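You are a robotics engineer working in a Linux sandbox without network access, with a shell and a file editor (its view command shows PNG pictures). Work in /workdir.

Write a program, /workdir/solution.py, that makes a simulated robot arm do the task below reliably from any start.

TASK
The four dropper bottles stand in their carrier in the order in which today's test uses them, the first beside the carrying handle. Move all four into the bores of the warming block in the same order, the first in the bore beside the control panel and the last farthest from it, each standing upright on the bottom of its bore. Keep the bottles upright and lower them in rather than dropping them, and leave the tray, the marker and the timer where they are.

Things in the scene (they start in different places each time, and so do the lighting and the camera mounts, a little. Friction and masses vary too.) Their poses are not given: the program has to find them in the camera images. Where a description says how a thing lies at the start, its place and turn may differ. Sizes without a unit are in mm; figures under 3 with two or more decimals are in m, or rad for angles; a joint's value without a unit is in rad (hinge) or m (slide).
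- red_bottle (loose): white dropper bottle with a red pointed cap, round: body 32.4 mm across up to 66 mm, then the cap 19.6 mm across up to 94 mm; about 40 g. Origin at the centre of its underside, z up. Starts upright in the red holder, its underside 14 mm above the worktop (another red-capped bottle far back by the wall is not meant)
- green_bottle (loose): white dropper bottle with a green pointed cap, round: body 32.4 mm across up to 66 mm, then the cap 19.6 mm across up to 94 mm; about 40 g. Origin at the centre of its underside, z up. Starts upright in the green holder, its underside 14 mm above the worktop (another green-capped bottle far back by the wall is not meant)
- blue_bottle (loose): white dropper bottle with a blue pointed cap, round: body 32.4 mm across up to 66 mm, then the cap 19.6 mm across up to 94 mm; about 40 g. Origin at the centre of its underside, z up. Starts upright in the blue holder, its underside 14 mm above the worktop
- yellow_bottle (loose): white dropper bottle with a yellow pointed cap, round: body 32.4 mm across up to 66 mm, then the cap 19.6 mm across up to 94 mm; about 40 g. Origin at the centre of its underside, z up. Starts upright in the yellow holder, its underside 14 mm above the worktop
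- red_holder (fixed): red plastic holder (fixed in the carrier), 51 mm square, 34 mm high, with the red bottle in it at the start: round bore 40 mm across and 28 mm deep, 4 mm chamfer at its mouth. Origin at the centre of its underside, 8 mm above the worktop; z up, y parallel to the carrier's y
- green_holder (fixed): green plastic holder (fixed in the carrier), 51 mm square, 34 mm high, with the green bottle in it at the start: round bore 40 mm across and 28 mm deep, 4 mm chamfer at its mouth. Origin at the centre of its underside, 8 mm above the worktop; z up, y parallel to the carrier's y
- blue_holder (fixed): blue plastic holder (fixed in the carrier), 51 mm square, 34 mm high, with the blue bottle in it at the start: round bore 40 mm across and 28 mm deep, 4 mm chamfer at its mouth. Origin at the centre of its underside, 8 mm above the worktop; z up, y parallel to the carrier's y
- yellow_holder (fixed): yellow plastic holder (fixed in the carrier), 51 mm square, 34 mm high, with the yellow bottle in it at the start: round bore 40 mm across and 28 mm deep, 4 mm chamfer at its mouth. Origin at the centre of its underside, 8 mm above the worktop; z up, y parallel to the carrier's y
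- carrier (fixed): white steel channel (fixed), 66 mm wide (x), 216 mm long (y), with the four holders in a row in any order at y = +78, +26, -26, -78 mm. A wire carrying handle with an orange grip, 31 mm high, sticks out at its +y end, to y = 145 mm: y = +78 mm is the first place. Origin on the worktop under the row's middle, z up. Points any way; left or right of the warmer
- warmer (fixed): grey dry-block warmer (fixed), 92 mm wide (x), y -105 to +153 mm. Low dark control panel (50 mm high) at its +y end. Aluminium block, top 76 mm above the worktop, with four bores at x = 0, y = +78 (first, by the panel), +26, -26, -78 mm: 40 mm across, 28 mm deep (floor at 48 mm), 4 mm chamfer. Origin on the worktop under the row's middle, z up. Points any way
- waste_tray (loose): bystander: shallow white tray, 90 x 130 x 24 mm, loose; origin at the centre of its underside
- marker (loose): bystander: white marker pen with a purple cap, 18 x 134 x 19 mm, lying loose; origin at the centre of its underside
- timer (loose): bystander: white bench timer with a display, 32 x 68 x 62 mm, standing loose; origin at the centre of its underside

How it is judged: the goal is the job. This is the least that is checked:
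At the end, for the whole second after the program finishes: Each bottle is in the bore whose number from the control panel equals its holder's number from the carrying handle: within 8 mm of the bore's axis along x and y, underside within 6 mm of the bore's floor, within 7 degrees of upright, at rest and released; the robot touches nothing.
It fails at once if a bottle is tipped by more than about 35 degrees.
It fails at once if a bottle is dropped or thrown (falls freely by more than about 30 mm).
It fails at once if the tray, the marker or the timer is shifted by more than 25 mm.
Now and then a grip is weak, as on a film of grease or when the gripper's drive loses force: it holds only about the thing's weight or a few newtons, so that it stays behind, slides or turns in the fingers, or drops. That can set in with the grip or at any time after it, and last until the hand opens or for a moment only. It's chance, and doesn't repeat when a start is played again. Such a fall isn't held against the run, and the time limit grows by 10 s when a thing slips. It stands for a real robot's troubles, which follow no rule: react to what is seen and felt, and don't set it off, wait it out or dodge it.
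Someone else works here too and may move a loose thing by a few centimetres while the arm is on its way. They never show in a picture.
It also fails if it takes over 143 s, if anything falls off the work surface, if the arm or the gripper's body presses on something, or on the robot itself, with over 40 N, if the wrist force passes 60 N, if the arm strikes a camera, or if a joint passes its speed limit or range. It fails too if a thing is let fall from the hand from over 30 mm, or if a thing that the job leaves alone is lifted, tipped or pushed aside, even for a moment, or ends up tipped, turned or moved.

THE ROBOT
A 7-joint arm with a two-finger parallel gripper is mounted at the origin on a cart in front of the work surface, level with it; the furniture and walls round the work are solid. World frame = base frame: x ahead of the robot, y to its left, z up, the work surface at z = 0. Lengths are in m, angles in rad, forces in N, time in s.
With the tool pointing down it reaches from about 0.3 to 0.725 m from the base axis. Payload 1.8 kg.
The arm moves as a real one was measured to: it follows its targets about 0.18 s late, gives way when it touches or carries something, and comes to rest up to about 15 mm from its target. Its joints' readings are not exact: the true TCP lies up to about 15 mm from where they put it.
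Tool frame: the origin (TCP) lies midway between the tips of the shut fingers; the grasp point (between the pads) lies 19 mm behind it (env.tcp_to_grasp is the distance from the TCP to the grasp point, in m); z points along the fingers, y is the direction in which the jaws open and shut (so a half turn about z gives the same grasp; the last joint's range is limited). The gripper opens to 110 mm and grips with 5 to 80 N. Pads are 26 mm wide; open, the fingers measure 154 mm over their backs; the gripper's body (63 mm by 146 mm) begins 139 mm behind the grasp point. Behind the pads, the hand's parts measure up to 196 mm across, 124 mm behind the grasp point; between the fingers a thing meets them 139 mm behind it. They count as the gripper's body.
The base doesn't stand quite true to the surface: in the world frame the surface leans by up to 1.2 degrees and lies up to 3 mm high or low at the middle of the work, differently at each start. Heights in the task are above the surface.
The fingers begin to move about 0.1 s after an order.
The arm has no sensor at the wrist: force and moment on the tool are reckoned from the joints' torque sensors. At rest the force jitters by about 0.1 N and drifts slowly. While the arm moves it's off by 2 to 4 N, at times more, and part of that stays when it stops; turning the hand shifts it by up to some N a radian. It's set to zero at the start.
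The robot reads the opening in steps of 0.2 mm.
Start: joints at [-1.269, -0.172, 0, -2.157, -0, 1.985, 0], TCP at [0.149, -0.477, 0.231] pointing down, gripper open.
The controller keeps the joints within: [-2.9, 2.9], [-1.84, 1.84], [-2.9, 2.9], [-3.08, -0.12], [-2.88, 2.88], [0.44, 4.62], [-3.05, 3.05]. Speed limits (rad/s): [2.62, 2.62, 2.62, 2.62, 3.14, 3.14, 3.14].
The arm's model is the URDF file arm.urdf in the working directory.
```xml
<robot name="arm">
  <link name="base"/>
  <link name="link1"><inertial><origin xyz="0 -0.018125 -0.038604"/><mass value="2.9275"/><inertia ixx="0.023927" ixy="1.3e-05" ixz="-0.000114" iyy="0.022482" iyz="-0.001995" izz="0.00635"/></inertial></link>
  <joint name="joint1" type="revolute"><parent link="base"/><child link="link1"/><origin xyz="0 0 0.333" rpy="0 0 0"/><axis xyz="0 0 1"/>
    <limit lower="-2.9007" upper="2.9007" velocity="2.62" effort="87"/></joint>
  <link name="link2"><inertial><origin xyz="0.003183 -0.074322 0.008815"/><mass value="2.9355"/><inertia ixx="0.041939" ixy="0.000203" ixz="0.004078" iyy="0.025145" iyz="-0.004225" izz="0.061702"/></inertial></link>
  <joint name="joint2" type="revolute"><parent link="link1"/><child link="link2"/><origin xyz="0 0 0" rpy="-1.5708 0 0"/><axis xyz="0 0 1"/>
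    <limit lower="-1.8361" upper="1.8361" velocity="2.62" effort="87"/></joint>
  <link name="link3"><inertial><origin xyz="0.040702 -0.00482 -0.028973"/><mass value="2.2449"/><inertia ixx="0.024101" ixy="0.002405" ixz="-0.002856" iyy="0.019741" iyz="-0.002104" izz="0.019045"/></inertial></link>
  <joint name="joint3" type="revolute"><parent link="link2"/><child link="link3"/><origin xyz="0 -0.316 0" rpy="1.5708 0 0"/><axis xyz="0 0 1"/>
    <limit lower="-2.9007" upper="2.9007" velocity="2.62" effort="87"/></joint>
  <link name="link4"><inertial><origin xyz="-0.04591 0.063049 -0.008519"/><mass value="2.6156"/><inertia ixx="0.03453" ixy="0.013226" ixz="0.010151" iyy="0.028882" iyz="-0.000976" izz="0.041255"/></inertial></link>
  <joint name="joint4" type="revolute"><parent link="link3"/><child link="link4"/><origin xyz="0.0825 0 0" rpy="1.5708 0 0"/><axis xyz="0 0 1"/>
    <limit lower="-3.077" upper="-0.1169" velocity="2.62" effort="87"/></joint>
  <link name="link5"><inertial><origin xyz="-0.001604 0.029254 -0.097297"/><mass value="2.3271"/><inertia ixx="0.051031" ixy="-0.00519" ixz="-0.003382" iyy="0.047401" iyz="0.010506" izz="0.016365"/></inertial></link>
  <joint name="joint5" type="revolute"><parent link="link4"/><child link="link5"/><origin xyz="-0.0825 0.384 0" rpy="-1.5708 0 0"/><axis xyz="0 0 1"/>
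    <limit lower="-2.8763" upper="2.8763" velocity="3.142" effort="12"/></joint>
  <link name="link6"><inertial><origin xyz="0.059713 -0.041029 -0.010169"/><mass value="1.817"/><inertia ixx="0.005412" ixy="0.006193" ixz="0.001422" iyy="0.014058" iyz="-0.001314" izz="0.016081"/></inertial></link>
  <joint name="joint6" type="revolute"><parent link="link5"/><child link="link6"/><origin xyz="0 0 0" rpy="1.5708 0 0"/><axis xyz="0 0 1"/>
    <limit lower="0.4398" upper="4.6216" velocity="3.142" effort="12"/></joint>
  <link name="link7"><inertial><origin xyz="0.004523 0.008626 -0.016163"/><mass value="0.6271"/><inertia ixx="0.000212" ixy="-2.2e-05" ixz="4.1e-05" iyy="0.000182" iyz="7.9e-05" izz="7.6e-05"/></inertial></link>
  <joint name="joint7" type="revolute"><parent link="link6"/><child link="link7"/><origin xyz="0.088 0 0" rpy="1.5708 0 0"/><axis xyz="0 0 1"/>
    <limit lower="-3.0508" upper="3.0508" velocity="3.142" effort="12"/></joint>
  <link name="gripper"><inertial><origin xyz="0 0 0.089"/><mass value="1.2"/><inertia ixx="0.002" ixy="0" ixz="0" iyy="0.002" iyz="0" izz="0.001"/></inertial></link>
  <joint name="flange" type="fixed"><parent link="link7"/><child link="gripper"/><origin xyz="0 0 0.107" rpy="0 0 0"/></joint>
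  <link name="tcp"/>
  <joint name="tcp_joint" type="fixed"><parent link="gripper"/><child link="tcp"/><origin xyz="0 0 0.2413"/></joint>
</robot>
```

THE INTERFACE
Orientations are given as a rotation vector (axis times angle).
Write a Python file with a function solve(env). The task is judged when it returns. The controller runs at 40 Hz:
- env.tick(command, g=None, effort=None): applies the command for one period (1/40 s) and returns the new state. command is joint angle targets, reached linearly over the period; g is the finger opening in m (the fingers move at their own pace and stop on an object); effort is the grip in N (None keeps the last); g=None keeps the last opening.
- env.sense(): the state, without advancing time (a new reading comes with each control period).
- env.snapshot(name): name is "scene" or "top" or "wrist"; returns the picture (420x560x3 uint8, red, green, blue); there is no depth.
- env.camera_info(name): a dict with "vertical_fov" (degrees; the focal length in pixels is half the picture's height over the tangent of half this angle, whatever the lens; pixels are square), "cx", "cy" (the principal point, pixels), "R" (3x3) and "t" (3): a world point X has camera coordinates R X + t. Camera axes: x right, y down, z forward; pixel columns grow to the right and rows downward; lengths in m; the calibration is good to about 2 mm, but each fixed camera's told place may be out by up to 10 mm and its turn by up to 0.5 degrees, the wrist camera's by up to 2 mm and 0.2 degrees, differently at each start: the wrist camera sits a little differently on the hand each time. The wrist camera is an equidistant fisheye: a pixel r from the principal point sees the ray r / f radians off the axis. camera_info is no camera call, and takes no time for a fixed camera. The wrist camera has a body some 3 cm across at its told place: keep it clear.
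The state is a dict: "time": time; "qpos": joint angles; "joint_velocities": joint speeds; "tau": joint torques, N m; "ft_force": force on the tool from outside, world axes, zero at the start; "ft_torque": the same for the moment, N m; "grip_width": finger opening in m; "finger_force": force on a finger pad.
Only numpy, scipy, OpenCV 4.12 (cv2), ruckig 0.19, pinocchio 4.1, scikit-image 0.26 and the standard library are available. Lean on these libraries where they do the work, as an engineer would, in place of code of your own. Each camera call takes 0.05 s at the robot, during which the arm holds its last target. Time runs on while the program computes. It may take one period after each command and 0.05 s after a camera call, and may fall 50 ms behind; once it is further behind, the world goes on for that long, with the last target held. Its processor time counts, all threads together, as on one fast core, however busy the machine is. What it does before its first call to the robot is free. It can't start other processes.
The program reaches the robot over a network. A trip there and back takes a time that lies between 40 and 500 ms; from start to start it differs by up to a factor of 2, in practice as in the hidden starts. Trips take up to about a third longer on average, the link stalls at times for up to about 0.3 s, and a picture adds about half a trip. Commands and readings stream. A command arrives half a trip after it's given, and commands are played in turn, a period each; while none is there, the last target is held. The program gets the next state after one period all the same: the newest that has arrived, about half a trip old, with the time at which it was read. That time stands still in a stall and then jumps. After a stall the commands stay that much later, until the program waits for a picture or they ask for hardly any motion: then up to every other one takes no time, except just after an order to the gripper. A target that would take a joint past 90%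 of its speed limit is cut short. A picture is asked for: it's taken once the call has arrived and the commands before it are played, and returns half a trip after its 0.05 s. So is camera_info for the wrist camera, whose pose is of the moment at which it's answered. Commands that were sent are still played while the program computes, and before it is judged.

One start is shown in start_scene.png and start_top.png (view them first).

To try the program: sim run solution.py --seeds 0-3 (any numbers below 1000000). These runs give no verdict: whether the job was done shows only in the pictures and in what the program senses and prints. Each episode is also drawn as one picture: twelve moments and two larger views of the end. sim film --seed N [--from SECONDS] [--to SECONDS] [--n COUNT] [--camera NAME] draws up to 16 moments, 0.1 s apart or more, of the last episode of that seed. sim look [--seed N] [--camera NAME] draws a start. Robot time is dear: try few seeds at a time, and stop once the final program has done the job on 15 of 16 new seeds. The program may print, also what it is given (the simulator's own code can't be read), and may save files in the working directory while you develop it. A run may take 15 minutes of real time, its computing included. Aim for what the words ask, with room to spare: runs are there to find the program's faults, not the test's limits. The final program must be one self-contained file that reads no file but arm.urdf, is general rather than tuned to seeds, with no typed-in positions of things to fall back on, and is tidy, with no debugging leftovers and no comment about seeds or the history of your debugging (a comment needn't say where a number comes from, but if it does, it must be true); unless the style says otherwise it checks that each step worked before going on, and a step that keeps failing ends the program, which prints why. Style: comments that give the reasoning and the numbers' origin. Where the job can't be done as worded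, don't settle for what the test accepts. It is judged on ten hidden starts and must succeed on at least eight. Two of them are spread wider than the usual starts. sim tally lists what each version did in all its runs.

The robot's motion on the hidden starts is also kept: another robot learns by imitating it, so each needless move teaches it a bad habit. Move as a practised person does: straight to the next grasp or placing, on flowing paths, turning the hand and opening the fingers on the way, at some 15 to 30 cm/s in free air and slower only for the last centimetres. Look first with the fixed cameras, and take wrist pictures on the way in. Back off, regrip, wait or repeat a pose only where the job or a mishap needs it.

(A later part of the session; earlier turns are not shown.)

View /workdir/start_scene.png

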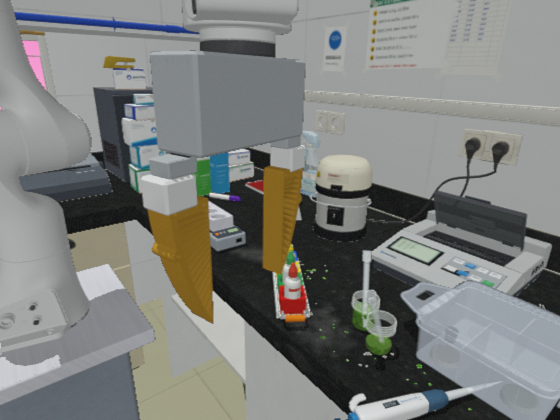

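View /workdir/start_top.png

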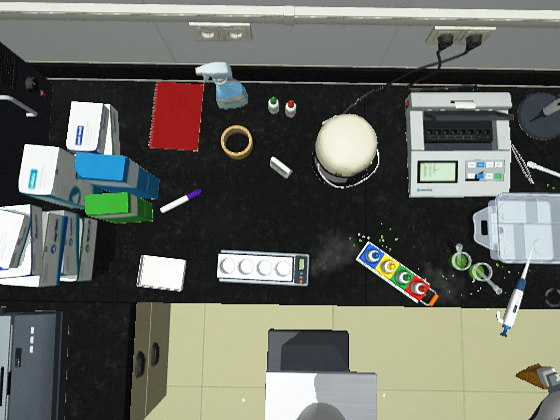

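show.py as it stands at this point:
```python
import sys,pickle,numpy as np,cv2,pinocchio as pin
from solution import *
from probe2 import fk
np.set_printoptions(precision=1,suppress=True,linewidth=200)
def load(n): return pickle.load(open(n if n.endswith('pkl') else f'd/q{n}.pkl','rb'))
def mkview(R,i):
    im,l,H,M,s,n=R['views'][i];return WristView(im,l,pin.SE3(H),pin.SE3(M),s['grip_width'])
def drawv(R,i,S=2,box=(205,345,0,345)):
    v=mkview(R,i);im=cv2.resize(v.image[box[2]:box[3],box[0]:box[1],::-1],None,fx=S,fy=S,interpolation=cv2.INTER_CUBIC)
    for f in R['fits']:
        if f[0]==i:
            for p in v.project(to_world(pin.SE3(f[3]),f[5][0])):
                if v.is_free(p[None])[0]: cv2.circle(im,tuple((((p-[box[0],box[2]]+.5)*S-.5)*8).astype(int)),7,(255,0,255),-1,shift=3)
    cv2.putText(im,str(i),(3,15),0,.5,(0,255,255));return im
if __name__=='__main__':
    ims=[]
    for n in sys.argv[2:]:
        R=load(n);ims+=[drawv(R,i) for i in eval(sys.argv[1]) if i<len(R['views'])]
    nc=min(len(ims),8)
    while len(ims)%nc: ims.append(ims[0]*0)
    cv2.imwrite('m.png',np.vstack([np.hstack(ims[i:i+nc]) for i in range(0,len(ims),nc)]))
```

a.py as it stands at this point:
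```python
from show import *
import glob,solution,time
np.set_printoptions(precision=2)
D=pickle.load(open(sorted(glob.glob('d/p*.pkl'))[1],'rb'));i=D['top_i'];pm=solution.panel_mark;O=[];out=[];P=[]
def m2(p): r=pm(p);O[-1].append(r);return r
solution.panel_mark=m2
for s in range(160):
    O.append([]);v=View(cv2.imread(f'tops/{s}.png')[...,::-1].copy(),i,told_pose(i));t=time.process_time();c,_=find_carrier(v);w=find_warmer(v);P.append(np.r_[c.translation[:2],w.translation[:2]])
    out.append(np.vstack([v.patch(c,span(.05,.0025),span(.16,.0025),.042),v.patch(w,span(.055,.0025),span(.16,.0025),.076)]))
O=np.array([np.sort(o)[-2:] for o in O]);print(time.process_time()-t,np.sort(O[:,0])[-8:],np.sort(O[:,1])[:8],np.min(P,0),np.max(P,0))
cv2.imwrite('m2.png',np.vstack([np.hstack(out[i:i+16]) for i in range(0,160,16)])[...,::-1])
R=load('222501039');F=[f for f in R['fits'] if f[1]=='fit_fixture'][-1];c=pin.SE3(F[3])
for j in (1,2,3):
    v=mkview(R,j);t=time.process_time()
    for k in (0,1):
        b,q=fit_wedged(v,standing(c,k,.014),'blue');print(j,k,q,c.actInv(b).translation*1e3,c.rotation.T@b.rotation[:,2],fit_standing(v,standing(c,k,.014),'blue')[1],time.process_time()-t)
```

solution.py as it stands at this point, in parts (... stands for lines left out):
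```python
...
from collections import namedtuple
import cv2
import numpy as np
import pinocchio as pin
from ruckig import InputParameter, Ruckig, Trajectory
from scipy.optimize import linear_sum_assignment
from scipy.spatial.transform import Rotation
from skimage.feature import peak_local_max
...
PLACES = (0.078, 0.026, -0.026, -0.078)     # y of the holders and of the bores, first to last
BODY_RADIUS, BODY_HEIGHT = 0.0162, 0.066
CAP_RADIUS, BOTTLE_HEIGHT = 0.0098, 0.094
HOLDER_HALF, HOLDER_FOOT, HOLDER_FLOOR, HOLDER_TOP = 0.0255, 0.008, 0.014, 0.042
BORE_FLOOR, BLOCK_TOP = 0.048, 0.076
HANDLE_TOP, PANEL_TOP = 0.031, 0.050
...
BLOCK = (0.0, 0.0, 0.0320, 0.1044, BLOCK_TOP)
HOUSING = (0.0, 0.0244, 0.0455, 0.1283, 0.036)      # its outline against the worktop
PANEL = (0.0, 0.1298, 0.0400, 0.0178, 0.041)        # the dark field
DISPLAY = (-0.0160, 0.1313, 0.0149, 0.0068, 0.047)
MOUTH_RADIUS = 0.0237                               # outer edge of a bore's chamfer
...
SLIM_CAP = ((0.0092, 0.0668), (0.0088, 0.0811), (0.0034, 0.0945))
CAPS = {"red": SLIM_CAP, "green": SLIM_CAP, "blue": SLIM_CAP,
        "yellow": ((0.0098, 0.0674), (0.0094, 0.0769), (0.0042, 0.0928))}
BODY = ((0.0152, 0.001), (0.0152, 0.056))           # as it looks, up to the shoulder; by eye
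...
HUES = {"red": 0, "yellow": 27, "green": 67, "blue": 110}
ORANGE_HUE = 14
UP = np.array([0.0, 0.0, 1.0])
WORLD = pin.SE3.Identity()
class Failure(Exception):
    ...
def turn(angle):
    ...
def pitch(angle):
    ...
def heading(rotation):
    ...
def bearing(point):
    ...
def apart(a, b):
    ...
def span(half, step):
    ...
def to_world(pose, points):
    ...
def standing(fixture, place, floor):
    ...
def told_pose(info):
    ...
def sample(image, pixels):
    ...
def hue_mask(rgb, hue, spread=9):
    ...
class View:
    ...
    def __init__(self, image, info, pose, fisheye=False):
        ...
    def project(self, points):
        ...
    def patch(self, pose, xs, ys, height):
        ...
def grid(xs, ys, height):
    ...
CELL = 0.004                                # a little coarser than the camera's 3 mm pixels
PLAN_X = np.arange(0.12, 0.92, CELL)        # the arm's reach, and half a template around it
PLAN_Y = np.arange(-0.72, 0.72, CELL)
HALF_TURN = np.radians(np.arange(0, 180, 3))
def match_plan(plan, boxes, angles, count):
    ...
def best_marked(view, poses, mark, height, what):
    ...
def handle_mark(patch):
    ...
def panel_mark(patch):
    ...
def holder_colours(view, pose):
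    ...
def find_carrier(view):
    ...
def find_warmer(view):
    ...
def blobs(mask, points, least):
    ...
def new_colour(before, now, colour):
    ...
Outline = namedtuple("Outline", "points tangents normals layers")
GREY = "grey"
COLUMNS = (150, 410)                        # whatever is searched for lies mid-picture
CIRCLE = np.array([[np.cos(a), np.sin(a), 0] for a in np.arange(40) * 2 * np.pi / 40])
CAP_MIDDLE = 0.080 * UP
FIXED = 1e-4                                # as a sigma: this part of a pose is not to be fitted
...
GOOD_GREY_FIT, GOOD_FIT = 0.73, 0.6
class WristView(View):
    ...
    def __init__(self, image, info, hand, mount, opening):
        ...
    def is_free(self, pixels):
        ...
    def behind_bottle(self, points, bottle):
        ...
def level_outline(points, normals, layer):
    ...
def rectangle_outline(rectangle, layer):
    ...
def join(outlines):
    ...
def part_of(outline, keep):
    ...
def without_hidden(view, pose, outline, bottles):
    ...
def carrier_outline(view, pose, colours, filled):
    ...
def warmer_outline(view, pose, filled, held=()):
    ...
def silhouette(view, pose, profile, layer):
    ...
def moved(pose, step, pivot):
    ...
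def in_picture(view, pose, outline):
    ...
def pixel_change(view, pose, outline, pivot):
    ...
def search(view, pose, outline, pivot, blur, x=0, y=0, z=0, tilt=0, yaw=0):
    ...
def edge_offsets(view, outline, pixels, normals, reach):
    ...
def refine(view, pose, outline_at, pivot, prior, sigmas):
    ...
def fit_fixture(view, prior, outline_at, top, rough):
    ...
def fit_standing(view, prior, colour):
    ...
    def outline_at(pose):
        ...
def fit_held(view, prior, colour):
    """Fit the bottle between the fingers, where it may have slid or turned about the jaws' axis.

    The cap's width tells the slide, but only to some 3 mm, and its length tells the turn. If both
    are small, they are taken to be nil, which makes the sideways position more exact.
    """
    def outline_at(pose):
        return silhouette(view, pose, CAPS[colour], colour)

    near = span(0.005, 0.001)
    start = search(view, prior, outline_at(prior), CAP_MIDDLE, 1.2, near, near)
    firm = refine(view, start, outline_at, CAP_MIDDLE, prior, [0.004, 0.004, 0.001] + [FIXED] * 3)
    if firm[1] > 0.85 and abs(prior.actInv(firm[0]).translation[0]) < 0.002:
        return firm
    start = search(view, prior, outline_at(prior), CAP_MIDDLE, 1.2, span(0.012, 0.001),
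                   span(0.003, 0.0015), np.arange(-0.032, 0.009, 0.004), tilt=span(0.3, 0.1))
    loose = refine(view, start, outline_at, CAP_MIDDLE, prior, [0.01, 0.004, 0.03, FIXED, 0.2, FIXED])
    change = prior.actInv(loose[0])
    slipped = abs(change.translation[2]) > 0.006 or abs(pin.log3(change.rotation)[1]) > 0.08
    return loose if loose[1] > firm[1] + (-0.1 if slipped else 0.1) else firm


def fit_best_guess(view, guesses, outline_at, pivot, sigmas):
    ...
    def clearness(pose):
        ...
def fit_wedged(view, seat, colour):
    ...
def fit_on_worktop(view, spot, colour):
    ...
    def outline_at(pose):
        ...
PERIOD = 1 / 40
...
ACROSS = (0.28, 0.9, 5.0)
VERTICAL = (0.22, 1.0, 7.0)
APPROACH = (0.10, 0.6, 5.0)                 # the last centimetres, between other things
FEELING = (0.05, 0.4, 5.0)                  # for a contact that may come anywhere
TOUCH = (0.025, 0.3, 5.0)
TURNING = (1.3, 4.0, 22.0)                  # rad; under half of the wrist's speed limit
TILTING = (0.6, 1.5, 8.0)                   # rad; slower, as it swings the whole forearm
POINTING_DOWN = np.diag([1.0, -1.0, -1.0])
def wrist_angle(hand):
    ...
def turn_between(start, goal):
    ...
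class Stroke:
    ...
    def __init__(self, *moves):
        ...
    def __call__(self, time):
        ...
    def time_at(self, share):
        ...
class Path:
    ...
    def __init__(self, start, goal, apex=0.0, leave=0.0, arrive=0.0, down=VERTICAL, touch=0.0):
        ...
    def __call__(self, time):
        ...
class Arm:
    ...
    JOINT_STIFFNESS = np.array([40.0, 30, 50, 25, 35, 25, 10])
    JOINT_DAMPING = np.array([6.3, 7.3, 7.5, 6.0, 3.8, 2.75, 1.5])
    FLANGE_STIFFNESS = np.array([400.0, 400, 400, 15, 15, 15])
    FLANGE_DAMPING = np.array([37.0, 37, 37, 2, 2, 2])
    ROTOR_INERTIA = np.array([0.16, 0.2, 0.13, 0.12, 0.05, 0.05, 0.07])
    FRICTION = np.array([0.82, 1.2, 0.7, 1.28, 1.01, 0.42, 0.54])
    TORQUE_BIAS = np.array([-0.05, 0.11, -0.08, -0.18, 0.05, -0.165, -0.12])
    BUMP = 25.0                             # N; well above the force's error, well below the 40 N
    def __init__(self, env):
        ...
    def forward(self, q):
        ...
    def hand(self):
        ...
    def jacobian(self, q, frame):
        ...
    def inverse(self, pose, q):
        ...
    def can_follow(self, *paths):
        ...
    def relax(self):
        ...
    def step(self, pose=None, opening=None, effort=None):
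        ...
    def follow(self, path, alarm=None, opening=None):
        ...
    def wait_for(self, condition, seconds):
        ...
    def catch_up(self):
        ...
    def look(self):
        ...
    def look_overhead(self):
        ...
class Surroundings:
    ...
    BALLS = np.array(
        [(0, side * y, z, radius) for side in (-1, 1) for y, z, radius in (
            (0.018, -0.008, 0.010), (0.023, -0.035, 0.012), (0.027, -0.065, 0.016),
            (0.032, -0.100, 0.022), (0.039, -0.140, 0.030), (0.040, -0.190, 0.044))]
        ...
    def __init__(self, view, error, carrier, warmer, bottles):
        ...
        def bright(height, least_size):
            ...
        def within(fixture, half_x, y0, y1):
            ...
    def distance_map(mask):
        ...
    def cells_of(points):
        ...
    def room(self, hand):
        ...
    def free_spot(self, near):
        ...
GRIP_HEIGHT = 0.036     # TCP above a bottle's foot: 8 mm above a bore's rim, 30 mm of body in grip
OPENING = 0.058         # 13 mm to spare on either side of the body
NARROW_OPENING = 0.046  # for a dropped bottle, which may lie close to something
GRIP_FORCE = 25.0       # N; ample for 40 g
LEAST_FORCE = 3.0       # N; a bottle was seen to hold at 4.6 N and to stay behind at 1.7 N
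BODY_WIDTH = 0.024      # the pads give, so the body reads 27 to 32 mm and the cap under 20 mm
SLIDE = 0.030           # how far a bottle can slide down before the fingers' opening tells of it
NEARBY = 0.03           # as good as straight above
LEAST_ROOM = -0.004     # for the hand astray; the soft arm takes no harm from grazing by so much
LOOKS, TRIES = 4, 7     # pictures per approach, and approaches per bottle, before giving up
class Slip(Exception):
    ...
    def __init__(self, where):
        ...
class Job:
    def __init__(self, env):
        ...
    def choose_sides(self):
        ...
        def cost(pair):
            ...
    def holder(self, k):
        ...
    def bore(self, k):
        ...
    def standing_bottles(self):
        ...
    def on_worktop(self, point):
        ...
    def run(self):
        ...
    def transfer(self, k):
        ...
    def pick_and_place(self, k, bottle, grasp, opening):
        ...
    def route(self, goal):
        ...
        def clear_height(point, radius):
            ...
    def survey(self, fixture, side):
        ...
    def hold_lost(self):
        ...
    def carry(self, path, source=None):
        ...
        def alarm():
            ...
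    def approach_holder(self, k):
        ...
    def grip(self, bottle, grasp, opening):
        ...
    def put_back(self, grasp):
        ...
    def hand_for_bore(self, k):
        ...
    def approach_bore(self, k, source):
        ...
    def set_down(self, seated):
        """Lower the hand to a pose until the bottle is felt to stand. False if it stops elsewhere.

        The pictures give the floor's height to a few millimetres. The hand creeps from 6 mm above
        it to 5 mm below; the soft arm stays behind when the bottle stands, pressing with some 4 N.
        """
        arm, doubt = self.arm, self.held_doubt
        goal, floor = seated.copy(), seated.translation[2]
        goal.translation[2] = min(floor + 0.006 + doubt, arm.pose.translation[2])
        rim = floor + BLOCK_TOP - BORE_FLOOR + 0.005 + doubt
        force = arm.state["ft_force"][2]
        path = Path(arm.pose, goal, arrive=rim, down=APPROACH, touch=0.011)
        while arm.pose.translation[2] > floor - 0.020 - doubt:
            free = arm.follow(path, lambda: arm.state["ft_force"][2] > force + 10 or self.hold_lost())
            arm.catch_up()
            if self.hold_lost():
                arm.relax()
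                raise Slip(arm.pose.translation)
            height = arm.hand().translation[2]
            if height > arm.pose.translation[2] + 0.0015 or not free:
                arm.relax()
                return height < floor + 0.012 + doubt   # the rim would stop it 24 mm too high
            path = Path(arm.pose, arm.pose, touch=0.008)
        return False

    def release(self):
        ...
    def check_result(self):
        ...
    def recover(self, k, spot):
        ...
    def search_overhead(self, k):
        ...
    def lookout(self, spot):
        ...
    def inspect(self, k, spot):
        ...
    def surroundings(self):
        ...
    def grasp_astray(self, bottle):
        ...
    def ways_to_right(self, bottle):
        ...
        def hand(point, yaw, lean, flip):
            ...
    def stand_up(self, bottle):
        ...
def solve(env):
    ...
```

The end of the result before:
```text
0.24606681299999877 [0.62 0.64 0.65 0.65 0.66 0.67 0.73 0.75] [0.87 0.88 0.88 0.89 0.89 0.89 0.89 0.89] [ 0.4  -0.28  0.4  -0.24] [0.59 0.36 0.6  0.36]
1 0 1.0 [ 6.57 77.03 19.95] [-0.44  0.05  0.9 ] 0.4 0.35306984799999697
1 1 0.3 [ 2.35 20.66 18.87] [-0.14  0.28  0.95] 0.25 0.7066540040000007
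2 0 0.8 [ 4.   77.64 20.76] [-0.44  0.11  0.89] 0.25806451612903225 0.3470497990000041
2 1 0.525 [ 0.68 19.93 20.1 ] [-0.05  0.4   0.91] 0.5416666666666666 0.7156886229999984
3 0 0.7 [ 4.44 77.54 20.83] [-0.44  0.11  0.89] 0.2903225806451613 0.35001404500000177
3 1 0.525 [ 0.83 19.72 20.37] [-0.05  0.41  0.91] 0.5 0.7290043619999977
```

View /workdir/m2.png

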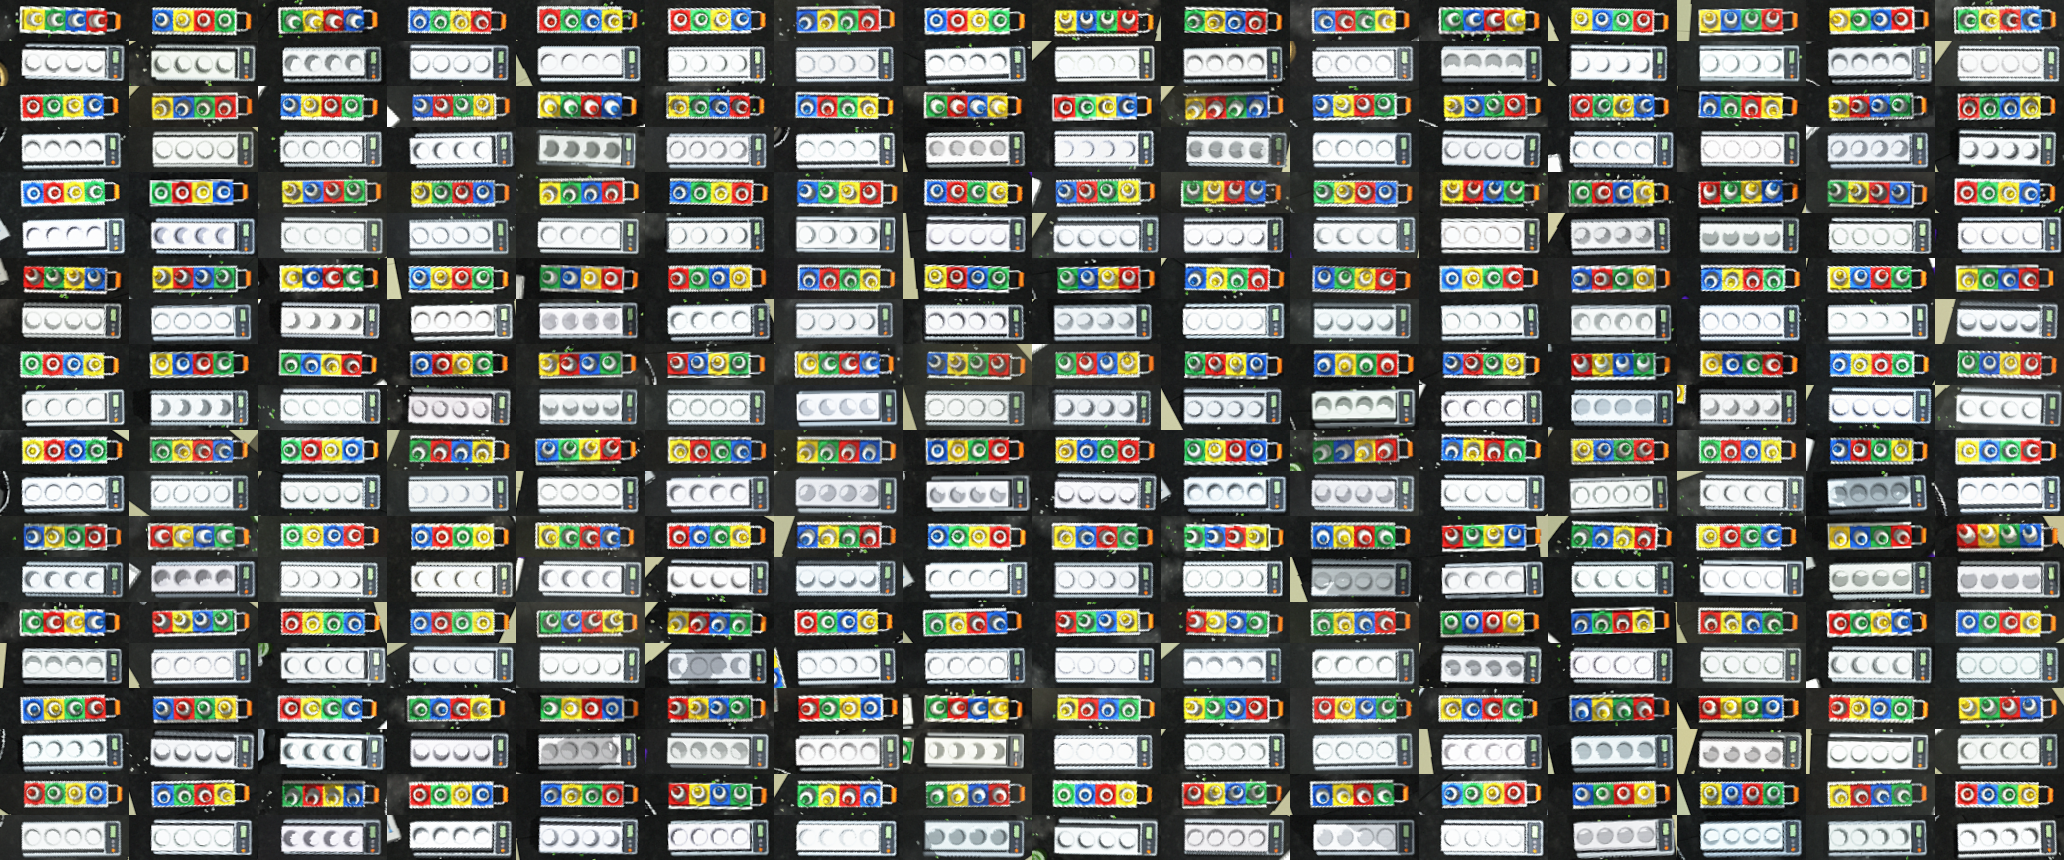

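```bash
cd /workdir; cat solution.py rec.py f_slide.py > dev2.py; sim run dev2.py --seeds 24; cat > f_weak.py <<'E'

def FAULT(S, g, effort):
    # grip 1: slide during the lift; grip 3: slide on the way; both by several short releases
    j = S.get('job'); n = S['n']
    if j and j.held is not None and n in (1, 3) and S['arm'].state['grip_width'] > 0.026:
        S['t'] += 1
        t = S['t'] - {1: 8, 3: 40}[n]
        if 0 <= t < 40 and t % 7 == 0: return 0.0335, 5
        if 0 <= t < 45 and t % 7 == 3: return 0.0, 25
    elif j and j.held is not None and n in (1, 3): return (0.0, 25) if g is None else (g, effort)
    return g, effort
E
cat solution.py rec.py f_weak.py > dev3.py; sim run dev3.py --seeds 25
```

```text
seed 24: ran (44.74 s, 0.51 s of it while the program computed)
  peaks (forces smoothed over 0.04 s; joint_speed as a share of its limit): {'wrist_N': 7.07, 'joint_speed': 0.41}
  printed:
       v0 fixture 0.96 [20.8, -12.4, 9.9] [0.0, -0.0, -1.0] |   v0 standing 0.92 [-1.6, -0.2, -0.1] 
    the blue bottle slipped
       v1 fixture 0.89 [-0.3, -0.7, -0.6] [0.0, -0.0, 0.0] |   v1 standing 0.40 [-6.1, -5.5, -0.1] 
       v2 standing 0.36 [-5.7, 4.9, 0.0] 
       v2 wedged 1.00 [4.1, 0.8, 6.7] [-6.0, -25.0, 0.0] |   v3 held 1.00 [-1.4, -2.3, -13.7] [-0.0, -4.0, 0.0] |   v3 fixture 0.86 [8.1, 5.3, -9.5] [1.0, 1.0, -1.0] |   t 18.6 seat True [0.5, -0.0, -5.5]
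       v4 fixture 0.91 [-1.5, -0.9, 0.4] [0.0, -0.0, 0.0] |   v4 standing 1.00 [-0.9, 0.2, -0.1] 
       v5 held 0.88 [0.1, -2.0, -0.6] [-0.0, -0.0, -0.0] |   v5 fixture 0.92 [-1.8, -1.3, 0.5] [-0.0, 0.0, 0.0] |   t 27.4 seat True [1.0, -0.9, 2.0]
       v6 fixture 0.80 [1.2, 1.0, -2.8] [0.0, -0.0, -0.0] |   v6 standing 1.00 [-1.1, -0.8, -0.1] 
       v7 held 1.00 [4.1, -2.2, -17.2] [-0.0, -4.0, -0.0] |   v7 fixture 0.87 [-1.2, -0.6, 0.5] [-0.0, 0.0, 0.0] |   t 35.2 seat True [3.0, -1.3, 8.7]
       v8 fixture 0.90 [-0.1, -0.6, -0.8] [0.0, -0.0, 0.0] |   v8 standing 1.00 [-1.1, -0.6, -0.1] 
       v9 held 1.00 [-0.7, -2.4, -11.8] [0.0, -0.0, -0.0] |   v9 fixture 0.92 [-1.0, -0.4, -0.1] [0.0, 0.0, -0.0] |   t 42.2 seat True [1.2, -1.3, 2.1]
       v10 standing 0.88 [-0.4, 0.1, -0.0] 
       v10 standing 1.00 [-2.1, 1.9, 0.0] 
       v10 standing 1.00 [-2.5, 3.8, 0.0] 
       v10 standing 0.84 [-0.3, 1.8, -0.1] 
    all four bottles are in the warmer: blue, yellow, green, red
    d/q223239766.pkl
seed 24 drawn, picture: /workdir/pics/film_40_24.png
1 run
seed 25: ran (10.85 s, 0.13 s of it while the program computed)
  peaks (forces smoothed over 0.04 s; joint_speed as a share of its limit): {'wrist_N': 4.14, 'joint_speed': 0.23}
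  printed:
       v0 fixture 0.93 [13.1, 3.8, 9.5] [-0.0, -0.0, -3.0] |   v0 standing 0.96 [-0.1, 0.5, -0.1] 
    the blue bottle slipped
    Stopped: the fingers do not open
    d/q223268130.pkl
seed 25 drawn, picture: /workdir/pics/film_41_25.png
1 run
```

```bash
cd /workdir; cat > a.py <<'E'
from show import *
import glob
for n,truth in [('223239766',{3:-7,7:-24,9:-12}),('221882224',{3:-8,5:-6}),('220725471',{1:6})]:
  R=load(n)
  for f in R['fits']:
    if f[1]=='fit_held' and f[0] in truth:
        v=mkview(R,f[0]);P=pin.SE3(f[2]);b,q=fit_held(v,P,f[6]);d=P.actInv(b);print(n,f[0],truth[f[0]],d.translation*1e3,pin.log3(d.rotation)[1]*57//.1/10,q)
E
python a.py; python - <<'E'
s=open('solution.py').read()
def rep(a,b):
    global s
    assert s.count(a)==1,a
    s=s.replace(a,b)
rep('''    loose = refine(view, start, outline_at, CAP_MIDDLE, prior, [0.01, 0.004, 0.03, FIXED, 0.2, FIXED])
''','''    # It slides down and turns about the middle of the pads; nothing pulls it sideways.
    loose = refine(view, start, outline_at, 0.050 * UP, prior,
                   [0.0007, 0.004, 0.03, FIXED, 0.1, FIXED])
''')
rep("floor + 0.012 + doubt ","floor + 0.015 + doubt ")
open('solution.py','w').write(s)
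E
python a.py; sed -i "/^    elif j and/d; s/^    if j and j.held is not None and n in (1, 3) and .*/    if j and j.held is not None and n in (1, 3):/; s/if 0 <= t < 40 and t % 7 == 0/if 0 <= t < 22 and t % 7 == 0 and S['arm'].state['grip_width'] > 0.026/; s/t < 45 and/t < 26 and/" f_weak.py; cat solution.py rec.py f_weak.py > dev3.py; sim run dev3.py --seeds 25
```

```text
223239766 3 -7 [ -1.4  -2.3 -13.7] -4.4 1.0
223239766 7 -24 [  4.1  -2.2 -17.2] -3.7 1.0
223239766 9 -12 [ -0.7  -2.4 -11.8] -0.2 1.0
221882224 3 -8 [ 1.4 -0.4 -5.8] -1.0 1.0
221882224 5 -6 [ 1.3 -0.5 -5.9] -0.8 1.0
220725471 1 6 [-1.5 -1.1  7.4] 0.0 1.0
223239766 3 -7 [  3.8  -2.3 -29.1] -2.8 0.631578947368421
223239766 7 -24 [  2.1  -2.3 -18.9] -1.7 0.9411764705882353
223239766 9 -12 [ -0.6  -2.5 -13.4] 0.2 1.0
221882224 3 -8 [ 1.3 -0.4 -5.1] -1.1 1.0
221882224 5 -6 [ 1.2 -0.5 -5. ] -1.0 1.0
220725471 1 6 [-1.7 -1.2  3.1] 1.4 0.96875
seed 25: ran (12.34 s, 0.53 s of it while the program computed)
  peaks (forces smoothed over 0.04 s; joint_speed as a share of its limit): {'wrist_N': 8.46, 'joint_speed': 0.41}
  printed:
       v0 fixture 0.93 [13.1, 3.8, 9.5] [-0.0, -0.0, -3.0] |   v0 standing 1.00 [-0.1, 0.5, -0.1] 
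    the blue bottle slipped
       v1 fixture 0.90 [1.7, 1.4, 2.4] [-0.0, -0.0, -0.0] |   v1 standing 0.40 [-6.4, 0.8, -0.0] 
       v2 standing 0.33 [0.0, -5.8, 0.0] 
       v2 wedged 0.33 [-2.7, 7.9, 8.0] [34.0, 10.0, 0.0] |   v2 on_worktop 0.47 [67.4, 45.4, 16.2] [110.0, 30.0, -110.0] |righting a fallen bottle
    Stopped: the fallen bottle lies where the hand cannot right it
    d/q223316527.pkl
seed 25 drawn, picture: /workdir/pics/film_42_25.png
1 run
```

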